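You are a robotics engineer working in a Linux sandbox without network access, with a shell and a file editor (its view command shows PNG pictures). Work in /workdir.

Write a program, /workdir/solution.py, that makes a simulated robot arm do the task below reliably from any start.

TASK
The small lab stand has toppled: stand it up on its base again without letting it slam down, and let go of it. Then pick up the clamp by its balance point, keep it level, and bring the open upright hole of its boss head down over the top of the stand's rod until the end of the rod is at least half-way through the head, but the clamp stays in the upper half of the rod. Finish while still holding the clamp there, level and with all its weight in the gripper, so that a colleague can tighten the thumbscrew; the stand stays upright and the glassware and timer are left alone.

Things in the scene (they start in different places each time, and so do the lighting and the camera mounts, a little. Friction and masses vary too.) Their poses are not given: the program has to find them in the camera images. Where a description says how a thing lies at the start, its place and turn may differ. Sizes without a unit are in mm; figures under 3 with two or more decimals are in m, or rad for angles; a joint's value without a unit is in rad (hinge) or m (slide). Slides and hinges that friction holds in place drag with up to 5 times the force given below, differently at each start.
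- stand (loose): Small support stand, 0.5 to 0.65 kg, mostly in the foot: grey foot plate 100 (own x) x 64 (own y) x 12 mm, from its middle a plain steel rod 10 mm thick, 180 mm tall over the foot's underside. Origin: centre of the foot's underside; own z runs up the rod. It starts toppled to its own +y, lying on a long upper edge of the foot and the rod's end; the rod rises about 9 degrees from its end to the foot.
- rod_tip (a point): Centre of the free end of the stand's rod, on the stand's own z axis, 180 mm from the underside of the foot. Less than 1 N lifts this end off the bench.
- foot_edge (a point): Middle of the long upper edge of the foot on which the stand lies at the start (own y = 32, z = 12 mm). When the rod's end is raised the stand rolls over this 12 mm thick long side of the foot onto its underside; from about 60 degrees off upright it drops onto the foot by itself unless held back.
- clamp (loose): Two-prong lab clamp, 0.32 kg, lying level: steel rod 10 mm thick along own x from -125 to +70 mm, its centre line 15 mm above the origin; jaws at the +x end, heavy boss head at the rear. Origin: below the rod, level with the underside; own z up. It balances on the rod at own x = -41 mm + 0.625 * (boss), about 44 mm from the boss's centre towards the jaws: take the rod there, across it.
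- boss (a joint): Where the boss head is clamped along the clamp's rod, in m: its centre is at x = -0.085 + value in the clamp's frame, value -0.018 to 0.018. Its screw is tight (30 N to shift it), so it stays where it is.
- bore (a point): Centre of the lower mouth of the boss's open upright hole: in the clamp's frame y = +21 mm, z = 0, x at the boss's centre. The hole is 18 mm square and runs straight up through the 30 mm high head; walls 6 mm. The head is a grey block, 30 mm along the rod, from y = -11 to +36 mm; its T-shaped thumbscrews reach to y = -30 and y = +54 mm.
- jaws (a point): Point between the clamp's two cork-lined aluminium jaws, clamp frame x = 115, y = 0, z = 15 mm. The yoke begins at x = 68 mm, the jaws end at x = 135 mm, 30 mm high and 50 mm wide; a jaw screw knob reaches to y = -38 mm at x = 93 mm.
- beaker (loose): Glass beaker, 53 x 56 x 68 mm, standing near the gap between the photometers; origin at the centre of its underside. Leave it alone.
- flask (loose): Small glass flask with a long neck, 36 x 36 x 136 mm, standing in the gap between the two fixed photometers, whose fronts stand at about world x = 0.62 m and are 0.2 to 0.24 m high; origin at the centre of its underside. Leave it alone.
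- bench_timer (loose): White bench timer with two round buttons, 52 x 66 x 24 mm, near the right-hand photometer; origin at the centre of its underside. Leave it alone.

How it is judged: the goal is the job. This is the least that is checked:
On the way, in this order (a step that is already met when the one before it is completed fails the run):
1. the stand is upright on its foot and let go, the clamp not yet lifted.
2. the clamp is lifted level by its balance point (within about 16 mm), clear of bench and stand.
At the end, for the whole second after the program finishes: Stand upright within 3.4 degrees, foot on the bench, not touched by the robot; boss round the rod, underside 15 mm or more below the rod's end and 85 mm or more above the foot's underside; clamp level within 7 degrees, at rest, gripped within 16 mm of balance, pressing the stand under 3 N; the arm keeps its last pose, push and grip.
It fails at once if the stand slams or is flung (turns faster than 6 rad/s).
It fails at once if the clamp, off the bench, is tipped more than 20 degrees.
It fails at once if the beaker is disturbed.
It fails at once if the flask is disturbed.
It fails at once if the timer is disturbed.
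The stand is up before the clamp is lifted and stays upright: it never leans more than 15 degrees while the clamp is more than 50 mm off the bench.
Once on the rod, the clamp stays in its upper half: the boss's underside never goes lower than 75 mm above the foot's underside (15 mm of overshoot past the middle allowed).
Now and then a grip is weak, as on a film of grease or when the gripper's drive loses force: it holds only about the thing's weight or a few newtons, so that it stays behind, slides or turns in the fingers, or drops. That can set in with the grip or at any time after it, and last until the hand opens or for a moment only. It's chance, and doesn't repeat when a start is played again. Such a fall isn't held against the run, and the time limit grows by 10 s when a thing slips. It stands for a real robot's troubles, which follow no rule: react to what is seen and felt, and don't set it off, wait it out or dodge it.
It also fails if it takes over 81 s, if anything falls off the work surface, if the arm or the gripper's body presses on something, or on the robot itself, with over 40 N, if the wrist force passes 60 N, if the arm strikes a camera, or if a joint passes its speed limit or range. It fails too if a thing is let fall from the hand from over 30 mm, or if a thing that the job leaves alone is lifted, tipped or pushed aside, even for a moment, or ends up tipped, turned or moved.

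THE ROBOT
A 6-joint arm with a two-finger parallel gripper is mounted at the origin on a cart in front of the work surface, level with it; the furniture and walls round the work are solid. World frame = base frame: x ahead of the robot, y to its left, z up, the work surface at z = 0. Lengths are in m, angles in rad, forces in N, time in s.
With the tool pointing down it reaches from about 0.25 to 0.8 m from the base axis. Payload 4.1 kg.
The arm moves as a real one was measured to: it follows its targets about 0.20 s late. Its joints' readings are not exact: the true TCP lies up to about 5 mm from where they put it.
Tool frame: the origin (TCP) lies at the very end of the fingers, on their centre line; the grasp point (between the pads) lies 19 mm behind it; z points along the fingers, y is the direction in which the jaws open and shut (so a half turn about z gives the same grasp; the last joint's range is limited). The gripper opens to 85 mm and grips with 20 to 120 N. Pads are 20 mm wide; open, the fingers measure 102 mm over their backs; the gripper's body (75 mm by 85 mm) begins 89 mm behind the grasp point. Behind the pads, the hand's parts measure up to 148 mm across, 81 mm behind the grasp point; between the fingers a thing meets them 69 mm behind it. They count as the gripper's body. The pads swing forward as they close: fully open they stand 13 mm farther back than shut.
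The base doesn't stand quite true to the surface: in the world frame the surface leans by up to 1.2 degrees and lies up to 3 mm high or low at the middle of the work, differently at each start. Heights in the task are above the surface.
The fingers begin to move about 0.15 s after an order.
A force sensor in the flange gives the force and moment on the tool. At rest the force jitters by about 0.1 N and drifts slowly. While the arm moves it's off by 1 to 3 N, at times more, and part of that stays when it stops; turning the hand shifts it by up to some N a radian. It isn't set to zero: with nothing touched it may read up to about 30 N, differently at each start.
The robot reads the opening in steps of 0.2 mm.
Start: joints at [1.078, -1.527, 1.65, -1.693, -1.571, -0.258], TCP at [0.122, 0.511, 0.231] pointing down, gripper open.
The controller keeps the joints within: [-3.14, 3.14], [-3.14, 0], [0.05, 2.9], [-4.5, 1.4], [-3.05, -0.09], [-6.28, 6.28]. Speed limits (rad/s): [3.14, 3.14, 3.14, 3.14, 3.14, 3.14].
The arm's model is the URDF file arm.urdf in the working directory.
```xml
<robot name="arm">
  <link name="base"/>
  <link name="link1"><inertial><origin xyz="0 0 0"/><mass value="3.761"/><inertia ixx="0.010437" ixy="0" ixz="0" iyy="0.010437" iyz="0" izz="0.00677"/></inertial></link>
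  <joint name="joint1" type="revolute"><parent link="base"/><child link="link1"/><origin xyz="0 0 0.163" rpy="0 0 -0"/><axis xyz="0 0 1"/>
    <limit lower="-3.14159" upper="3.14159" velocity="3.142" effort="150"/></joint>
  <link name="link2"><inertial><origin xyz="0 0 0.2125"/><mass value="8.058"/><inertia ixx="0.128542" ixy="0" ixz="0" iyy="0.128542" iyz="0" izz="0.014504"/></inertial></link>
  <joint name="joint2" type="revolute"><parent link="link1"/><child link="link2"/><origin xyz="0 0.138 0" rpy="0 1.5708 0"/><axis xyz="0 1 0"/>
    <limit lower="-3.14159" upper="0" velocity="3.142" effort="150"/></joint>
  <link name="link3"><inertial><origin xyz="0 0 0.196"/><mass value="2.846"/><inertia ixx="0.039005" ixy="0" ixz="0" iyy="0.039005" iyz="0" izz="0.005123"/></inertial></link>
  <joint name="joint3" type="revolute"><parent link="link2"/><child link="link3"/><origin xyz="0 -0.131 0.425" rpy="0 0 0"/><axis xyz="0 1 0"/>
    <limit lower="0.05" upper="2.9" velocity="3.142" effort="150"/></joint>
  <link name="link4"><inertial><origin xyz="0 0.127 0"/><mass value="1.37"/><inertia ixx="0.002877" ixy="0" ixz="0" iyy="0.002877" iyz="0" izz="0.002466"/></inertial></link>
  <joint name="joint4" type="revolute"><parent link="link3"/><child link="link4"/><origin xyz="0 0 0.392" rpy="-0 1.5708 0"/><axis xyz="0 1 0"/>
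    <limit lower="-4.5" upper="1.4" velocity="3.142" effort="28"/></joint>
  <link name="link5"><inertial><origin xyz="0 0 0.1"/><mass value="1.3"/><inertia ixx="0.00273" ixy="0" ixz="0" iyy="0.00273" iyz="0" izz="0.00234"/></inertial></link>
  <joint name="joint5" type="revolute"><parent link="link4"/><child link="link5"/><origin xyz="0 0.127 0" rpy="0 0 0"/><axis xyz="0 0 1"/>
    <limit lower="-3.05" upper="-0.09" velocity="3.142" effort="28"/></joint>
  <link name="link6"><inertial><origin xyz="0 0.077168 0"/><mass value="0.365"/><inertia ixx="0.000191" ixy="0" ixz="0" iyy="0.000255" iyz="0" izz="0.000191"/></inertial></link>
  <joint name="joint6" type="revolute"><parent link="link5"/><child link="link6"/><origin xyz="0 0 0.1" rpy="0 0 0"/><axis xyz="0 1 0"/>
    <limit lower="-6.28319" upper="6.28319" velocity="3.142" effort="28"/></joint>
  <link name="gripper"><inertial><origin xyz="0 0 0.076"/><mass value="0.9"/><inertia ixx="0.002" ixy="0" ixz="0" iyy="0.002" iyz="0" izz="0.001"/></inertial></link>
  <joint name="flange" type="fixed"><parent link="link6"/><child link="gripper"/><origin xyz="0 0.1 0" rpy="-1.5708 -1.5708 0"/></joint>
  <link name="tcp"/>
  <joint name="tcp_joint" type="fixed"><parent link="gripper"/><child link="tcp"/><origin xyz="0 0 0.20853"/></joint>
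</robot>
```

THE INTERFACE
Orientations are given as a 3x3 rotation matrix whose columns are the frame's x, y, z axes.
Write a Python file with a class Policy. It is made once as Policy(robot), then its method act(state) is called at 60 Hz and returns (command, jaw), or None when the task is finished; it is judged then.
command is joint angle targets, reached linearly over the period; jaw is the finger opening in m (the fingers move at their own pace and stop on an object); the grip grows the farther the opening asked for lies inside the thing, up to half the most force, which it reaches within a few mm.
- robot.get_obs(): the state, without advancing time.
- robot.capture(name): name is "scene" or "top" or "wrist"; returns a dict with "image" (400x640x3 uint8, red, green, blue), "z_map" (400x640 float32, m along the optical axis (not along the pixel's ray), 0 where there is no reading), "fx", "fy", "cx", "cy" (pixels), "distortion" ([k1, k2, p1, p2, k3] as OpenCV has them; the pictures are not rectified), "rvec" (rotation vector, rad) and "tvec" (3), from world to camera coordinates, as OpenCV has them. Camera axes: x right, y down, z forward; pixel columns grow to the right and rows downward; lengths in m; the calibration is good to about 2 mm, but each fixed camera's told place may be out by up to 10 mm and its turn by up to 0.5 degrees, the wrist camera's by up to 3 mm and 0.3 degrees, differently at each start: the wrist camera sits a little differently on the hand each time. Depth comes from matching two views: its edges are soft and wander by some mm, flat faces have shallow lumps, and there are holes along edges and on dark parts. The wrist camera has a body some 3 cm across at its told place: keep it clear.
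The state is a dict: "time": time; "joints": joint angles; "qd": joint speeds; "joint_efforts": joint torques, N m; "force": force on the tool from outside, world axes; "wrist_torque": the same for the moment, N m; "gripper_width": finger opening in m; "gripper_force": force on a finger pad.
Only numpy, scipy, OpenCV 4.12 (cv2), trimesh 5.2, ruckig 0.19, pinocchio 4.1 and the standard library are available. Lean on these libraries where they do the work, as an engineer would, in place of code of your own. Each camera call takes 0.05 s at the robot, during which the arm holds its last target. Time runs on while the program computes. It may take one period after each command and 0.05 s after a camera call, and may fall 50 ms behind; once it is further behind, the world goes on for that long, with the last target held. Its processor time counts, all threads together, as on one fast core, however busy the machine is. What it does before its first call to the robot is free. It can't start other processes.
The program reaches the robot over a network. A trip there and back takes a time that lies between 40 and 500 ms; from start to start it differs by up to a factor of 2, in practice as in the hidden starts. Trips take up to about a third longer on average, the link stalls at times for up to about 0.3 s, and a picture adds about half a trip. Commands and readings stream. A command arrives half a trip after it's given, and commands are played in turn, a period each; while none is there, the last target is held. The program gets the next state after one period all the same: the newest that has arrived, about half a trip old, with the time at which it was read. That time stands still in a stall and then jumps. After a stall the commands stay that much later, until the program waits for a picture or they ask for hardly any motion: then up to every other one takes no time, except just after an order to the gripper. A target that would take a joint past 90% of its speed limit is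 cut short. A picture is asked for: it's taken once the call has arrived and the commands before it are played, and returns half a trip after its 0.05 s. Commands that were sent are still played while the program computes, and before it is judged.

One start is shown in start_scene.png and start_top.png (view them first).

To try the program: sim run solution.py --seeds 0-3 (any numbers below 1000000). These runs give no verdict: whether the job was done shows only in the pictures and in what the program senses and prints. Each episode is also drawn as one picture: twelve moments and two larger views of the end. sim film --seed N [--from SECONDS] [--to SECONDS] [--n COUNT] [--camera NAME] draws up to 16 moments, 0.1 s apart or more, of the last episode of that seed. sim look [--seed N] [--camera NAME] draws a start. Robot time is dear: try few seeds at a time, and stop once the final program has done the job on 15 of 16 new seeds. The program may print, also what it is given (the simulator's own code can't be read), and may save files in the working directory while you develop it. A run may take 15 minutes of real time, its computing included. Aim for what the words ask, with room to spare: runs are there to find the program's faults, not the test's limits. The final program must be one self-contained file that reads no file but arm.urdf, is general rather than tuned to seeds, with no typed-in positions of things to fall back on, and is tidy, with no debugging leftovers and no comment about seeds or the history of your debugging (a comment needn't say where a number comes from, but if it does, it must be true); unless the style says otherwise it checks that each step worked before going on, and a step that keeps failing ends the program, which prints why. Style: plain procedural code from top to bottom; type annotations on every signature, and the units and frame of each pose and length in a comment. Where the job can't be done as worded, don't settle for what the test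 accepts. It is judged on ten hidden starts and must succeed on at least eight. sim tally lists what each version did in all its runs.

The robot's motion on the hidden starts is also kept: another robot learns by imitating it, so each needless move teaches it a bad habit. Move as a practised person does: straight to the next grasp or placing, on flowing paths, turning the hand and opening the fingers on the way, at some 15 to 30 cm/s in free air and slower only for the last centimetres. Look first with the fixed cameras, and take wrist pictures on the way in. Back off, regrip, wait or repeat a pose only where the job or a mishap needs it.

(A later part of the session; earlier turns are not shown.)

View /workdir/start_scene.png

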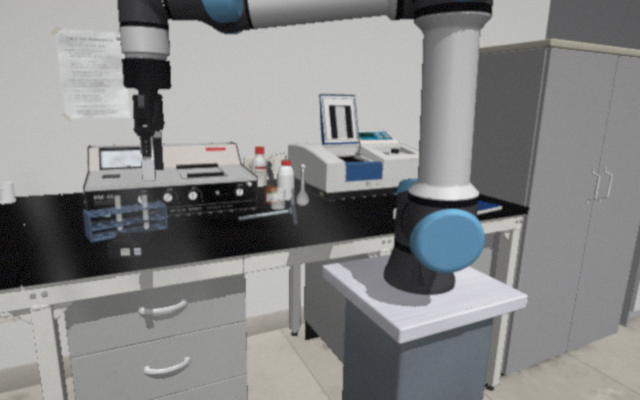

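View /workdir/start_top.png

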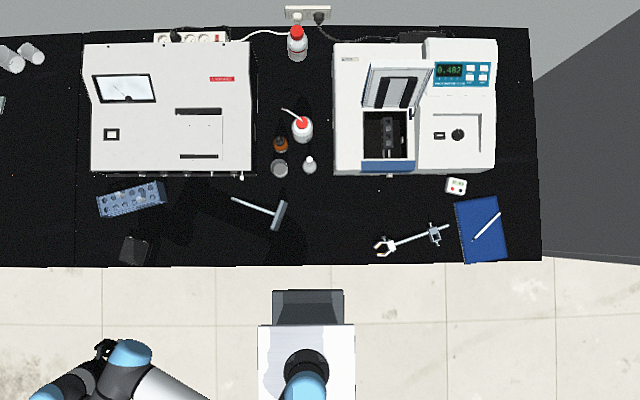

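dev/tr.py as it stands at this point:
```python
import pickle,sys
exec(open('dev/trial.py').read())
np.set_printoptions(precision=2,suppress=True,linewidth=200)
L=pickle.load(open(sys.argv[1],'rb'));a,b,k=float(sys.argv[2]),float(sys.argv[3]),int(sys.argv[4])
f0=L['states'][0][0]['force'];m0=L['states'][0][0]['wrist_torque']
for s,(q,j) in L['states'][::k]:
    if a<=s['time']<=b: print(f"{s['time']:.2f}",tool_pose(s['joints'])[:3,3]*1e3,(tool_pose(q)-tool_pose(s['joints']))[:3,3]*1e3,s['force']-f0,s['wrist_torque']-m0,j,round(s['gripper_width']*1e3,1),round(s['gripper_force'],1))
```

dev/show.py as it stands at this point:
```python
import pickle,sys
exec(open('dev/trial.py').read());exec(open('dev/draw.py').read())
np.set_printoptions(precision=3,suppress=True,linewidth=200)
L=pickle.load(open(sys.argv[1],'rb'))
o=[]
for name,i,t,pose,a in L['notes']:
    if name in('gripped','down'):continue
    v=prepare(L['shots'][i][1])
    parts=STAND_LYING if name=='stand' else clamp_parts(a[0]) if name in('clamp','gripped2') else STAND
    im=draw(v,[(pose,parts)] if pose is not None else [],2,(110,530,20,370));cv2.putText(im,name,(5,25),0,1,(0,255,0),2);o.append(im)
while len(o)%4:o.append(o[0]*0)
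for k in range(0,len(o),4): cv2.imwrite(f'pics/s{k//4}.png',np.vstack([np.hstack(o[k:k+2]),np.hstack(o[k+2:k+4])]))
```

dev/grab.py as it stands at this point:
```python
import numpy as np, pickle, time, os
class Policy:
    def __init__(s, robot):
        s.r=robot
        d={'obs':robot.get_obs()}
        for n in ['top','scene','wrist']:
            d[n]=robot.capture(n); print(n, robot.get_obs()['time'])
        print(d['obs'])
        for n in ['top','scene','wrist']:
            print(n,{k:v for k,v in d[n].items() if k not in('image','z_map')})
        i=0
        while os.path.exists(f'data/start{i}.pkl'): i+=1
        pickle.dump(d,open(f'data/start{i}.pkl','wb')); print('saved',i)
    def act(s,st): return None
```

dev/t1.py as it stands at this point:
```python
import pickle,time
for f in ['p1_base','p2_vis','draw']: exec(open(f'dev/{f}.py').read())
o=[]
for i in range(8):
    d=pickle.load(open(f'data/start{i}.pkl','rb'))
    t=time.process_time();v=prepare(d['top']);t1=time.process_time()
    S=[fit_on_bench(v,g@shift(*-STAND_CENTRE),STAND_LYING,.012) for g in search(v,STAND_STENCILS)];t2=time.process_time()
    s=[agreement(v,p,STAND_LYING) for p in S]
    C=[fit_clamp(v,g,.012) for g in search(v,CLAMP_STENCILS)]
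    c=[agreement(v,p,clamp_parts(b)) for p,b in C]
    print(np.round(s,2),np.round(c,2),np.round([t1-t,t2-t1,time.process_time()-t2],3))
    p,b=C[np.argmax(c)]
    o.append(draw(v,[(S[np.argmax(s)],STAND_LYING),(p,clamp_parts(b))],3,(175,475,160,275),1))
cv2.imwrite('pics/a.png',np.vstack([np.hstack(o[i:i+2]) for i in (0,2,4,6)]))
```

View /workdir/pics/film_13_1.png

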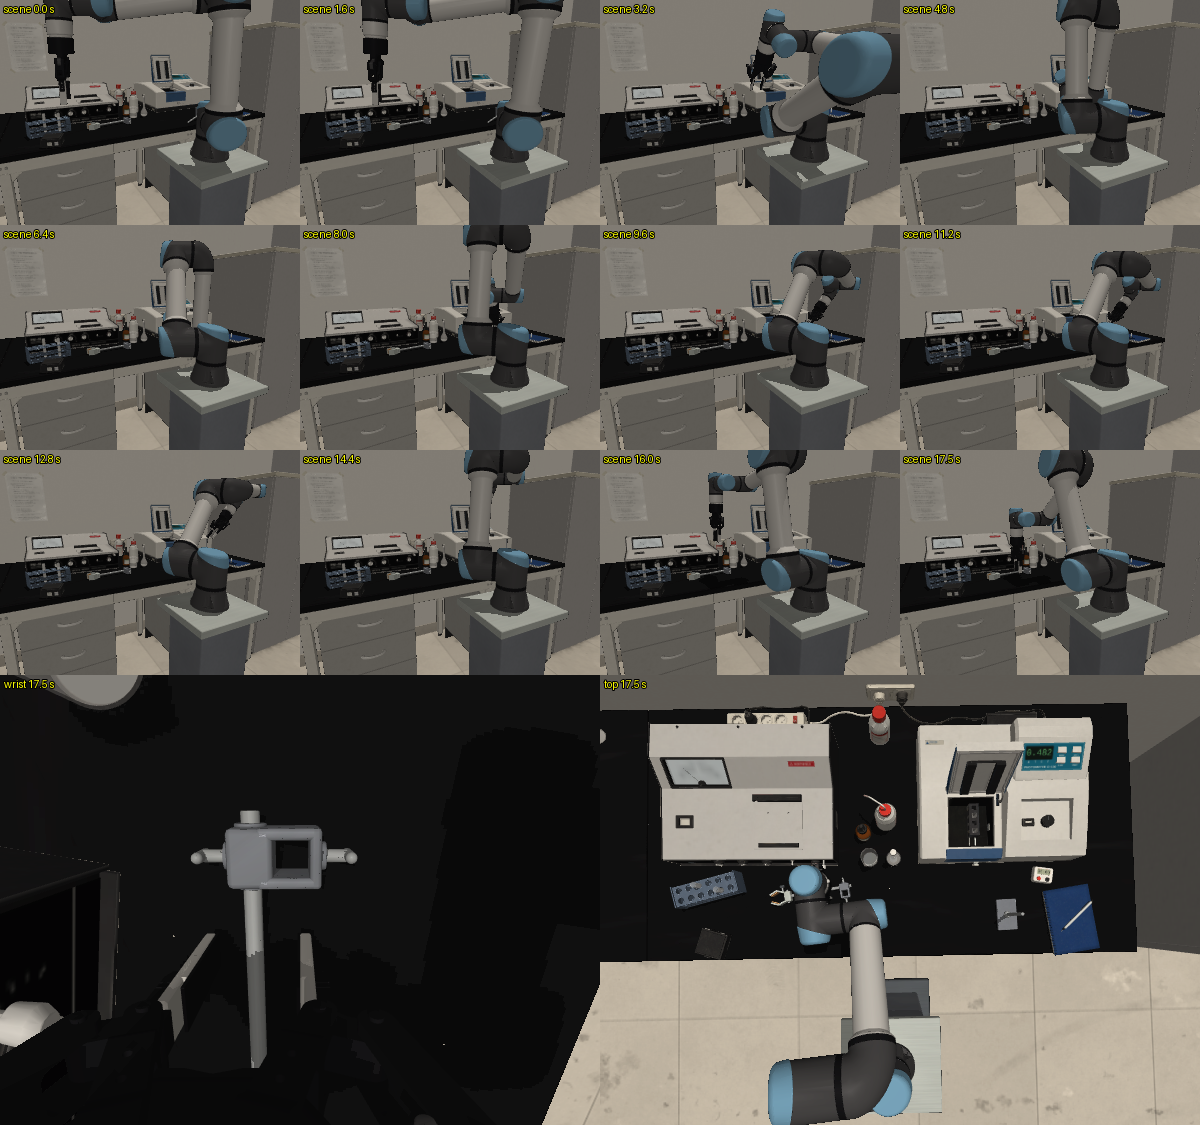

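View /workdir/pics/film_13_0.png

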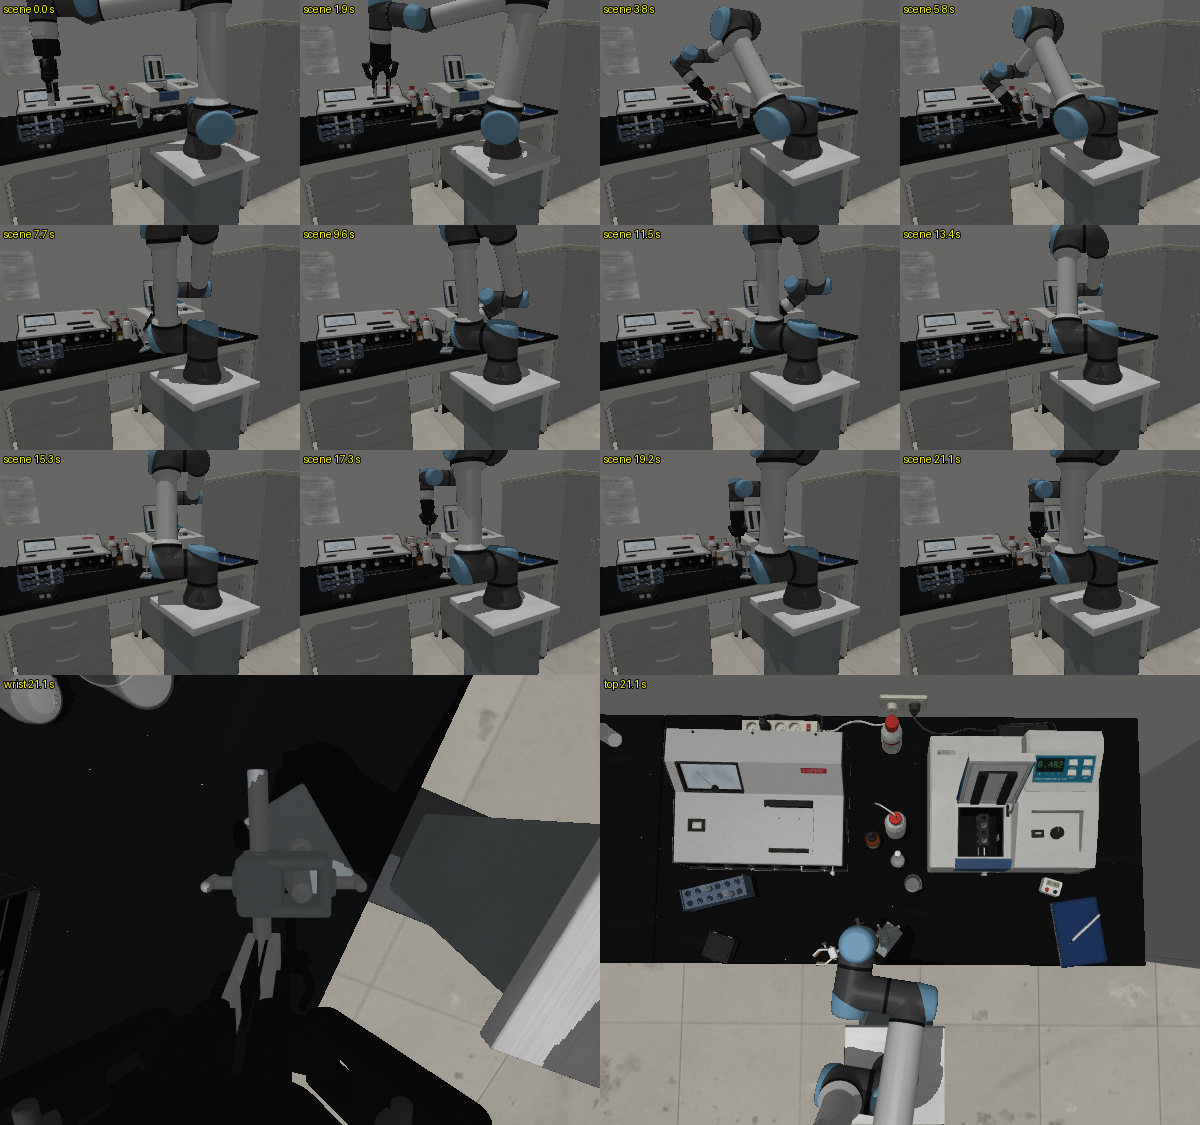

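```bash
cd /workdir; cat > dev/t5.py <<'E'
import pickle,sys,itertools
exec(open('dev/trial.py').read());exec(open('dev/draw.py').read())
np.set_printoptions(precision=3,suppress=True,linewidth=220)
o=[]
for i in range(8):
    d=pickle.load(open(f'data/start{i}.pkl','rb'));v=prepare(d['top']);s=survey(v)
    g=s.clamp@clamp_grasp(s.boss)
    print(i,g[:2,3],[round(arm_gap(g@shift(0,0,-.0105)@turn(r,0,0)@shift(0,0,.0105),[s.clutter]),3) for r in (0,.15,-.15,.3,-.3)])
    P=apply(inv(s.bench),s.clutter.data);H=np.zeros((90,160));np.maximum.at(H,(np.round(P[:,0]*100).astype(int),np.round(P[:,1]*100).astype(int)+80),P[:,2]+.01)
    im=cv2.applyColorMap(np.clip(H[30:75][::-1,::-1][:,15:145]/.2*255,0,255).astype(np.uint8),cv2.COLORMAP_JET);o.append(cv2.resize(im,None,fx=7,fy=7,interpolation=cv2.INTER_NEAREST))
    if i==2: print((H[58:67,90:112]*100).astype(int)[::-1,::-1])
cv2.imwrite('pics/a.png',np.vstack([np.hstack(o[i:i+2]) for i in (0,2,4,6)]))
L=pickle.load(open('data/run8080236382.pkl','rb'))
for n,c,st in L['shots'][3:6]:
    v=prepare(c);Q=apply(inv(tool_pose(st['joints'])),v.cloud);print(st['gripper_width'])
    Q=Q[(abs(Q[:,0]-.005)<.016)&(abs(Q[:,1])<.1)]
    for z in np.arange(-.03,-.13,-.01):
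        s=Q[(Q[:,2]<z)&(Q[:,2]>z-.01)]
        if len(s):print(round(z,2),len(s),np.percentile(s[:,1],[1,99]))
E
python dev/t5.py; sim look --seed 1 --camera scene
```

View /workdir/pics/a.png

```text
0 [ 0.496 -0.173] [np.float64(0.05), np.float64(0.05), np.float64(0.05), np.float64(0.05), np.float64(0.05)]
1 [0.531 0.128] [np.float64(0.05), np.float64(0.05), np.float64(0.046), np.float64(0.05), np.float64(0.034)]
2 [0.56  0.203] [np.float64(0.001), np.float64(0.014), np.float64(-0.011), np.float64(0.027), np.float64(-0.019)]
[[13 13 14 13 13 13 13 14 13 13 13 13 13 14 14  0  0  0  0  0  0  3]
 [14 13 13 13 13 13 13 13 13 13 13 13 13 13 12  0  0  0  0  0  0  0]
 [13 12  3  4  7 11 10 11 10  6  8 10 10 10  0  0  0  0  0  0  0  0]
 [ 0  0  0  0  0  0  3  0  4  6  9  0  0  0  0  0  0  0  0  0  0  0]
 [ 0  0  0  0  0  0  0  0  0  0  0  0  0  0  0  0  0  0  0  0  0  0]
 [ 0  0  0  0  0  0  0  0  0  0  0  0  0  0  0  0  0  0  0  0  0  0]
 [ 0  0  0  0  0  0  0  0  0  0  0  0  0  0  0  0  0  0  0  0  0  0]
 [ 0  0  0  0  0  0  0  0  0  0  0  0  0  0  0  0  0  0  0  0  0  0]
 [ 0  0  0  0  0  0  0  0  0  0  0  0  0  0  0  0  0  0  0  0  0  0]]
3 [ 0.562 -0.214] [np.float64(0.009), np.float64(0.02), np.float64(-0.001), np.float64(0.032), np.float64(-0.009)]
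4 [0.457 0.092] [np.float64(0.05), np.float64(0.05), np.float64(0.05), np.float64(0.05), np.float64(0.05)]
5 [ 0.465 -0.294] [np.float64(0.05), np.float64(0.05), np.float64(0.05), np.float64(0.05), np.float64(0.05)]
6 [ 0.527 -0.336] [np.float64(0.043), np.float64(0.05), np.float64(0.033), np.float64(0.05), np.float64(0.021)]
7 [0.425 0.193] [np.float64(0.05), np.float64(0.05), np.float64(0.05), np.float64(0.05), np.float64(0.05)]
0.043855
-0.03 76 [-0.03   0.038]
-0.04 101 [-0.031  0.036]
-0.05 187 [-0.049  0.035]
-0.06 239 [-0.03   0.035]
-0.07 147 [-0.077  0.056]
-0.08 413 [-0.057  0.055]
-0.09 1464 [-0.053  0.055]
-0.1 1059 [-0.055  0.06 ]
-0.11 1934 [-0.057  0.061]
-0.12 1425 [-0.057  0.064]
0.0441
-0.03 204 [-0.091  0.033]
-0.04 257 [-0.091  0.038]
-0.05 334 [-0.091  0.037]
-0.06 1015 [-0.1    0.037]
-0.07 304 [-0.1    0.056]
-0.08 217 [-0.077  0.055]
-0.09 1048 [-0.059  0.056]
-0.1 1188 [-0.057  0.059]
-0.11 1514 [-0.058  0.062]
-0.12 2079 [-0.057  0.065]
0.004165
-0.03 110 [-0.093  0.016]
-0.04 268 [-0.09   0.017]
-0.05 402 [-0.09   0.017]
-0.06 445 [-0.09   0.017]
-0.07 432 [-0.09   0.034]
-0.08 1019 [-0.09   0.037]
-0.09 1822 [-0.089  0.043]
-0.1 1480 [-0.077  0.054]
-0.11 2355 [-0.055  0.058]
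-0.12 1871 [-0.055  0.062]
picture: /workdir/pics/look_1.png
```

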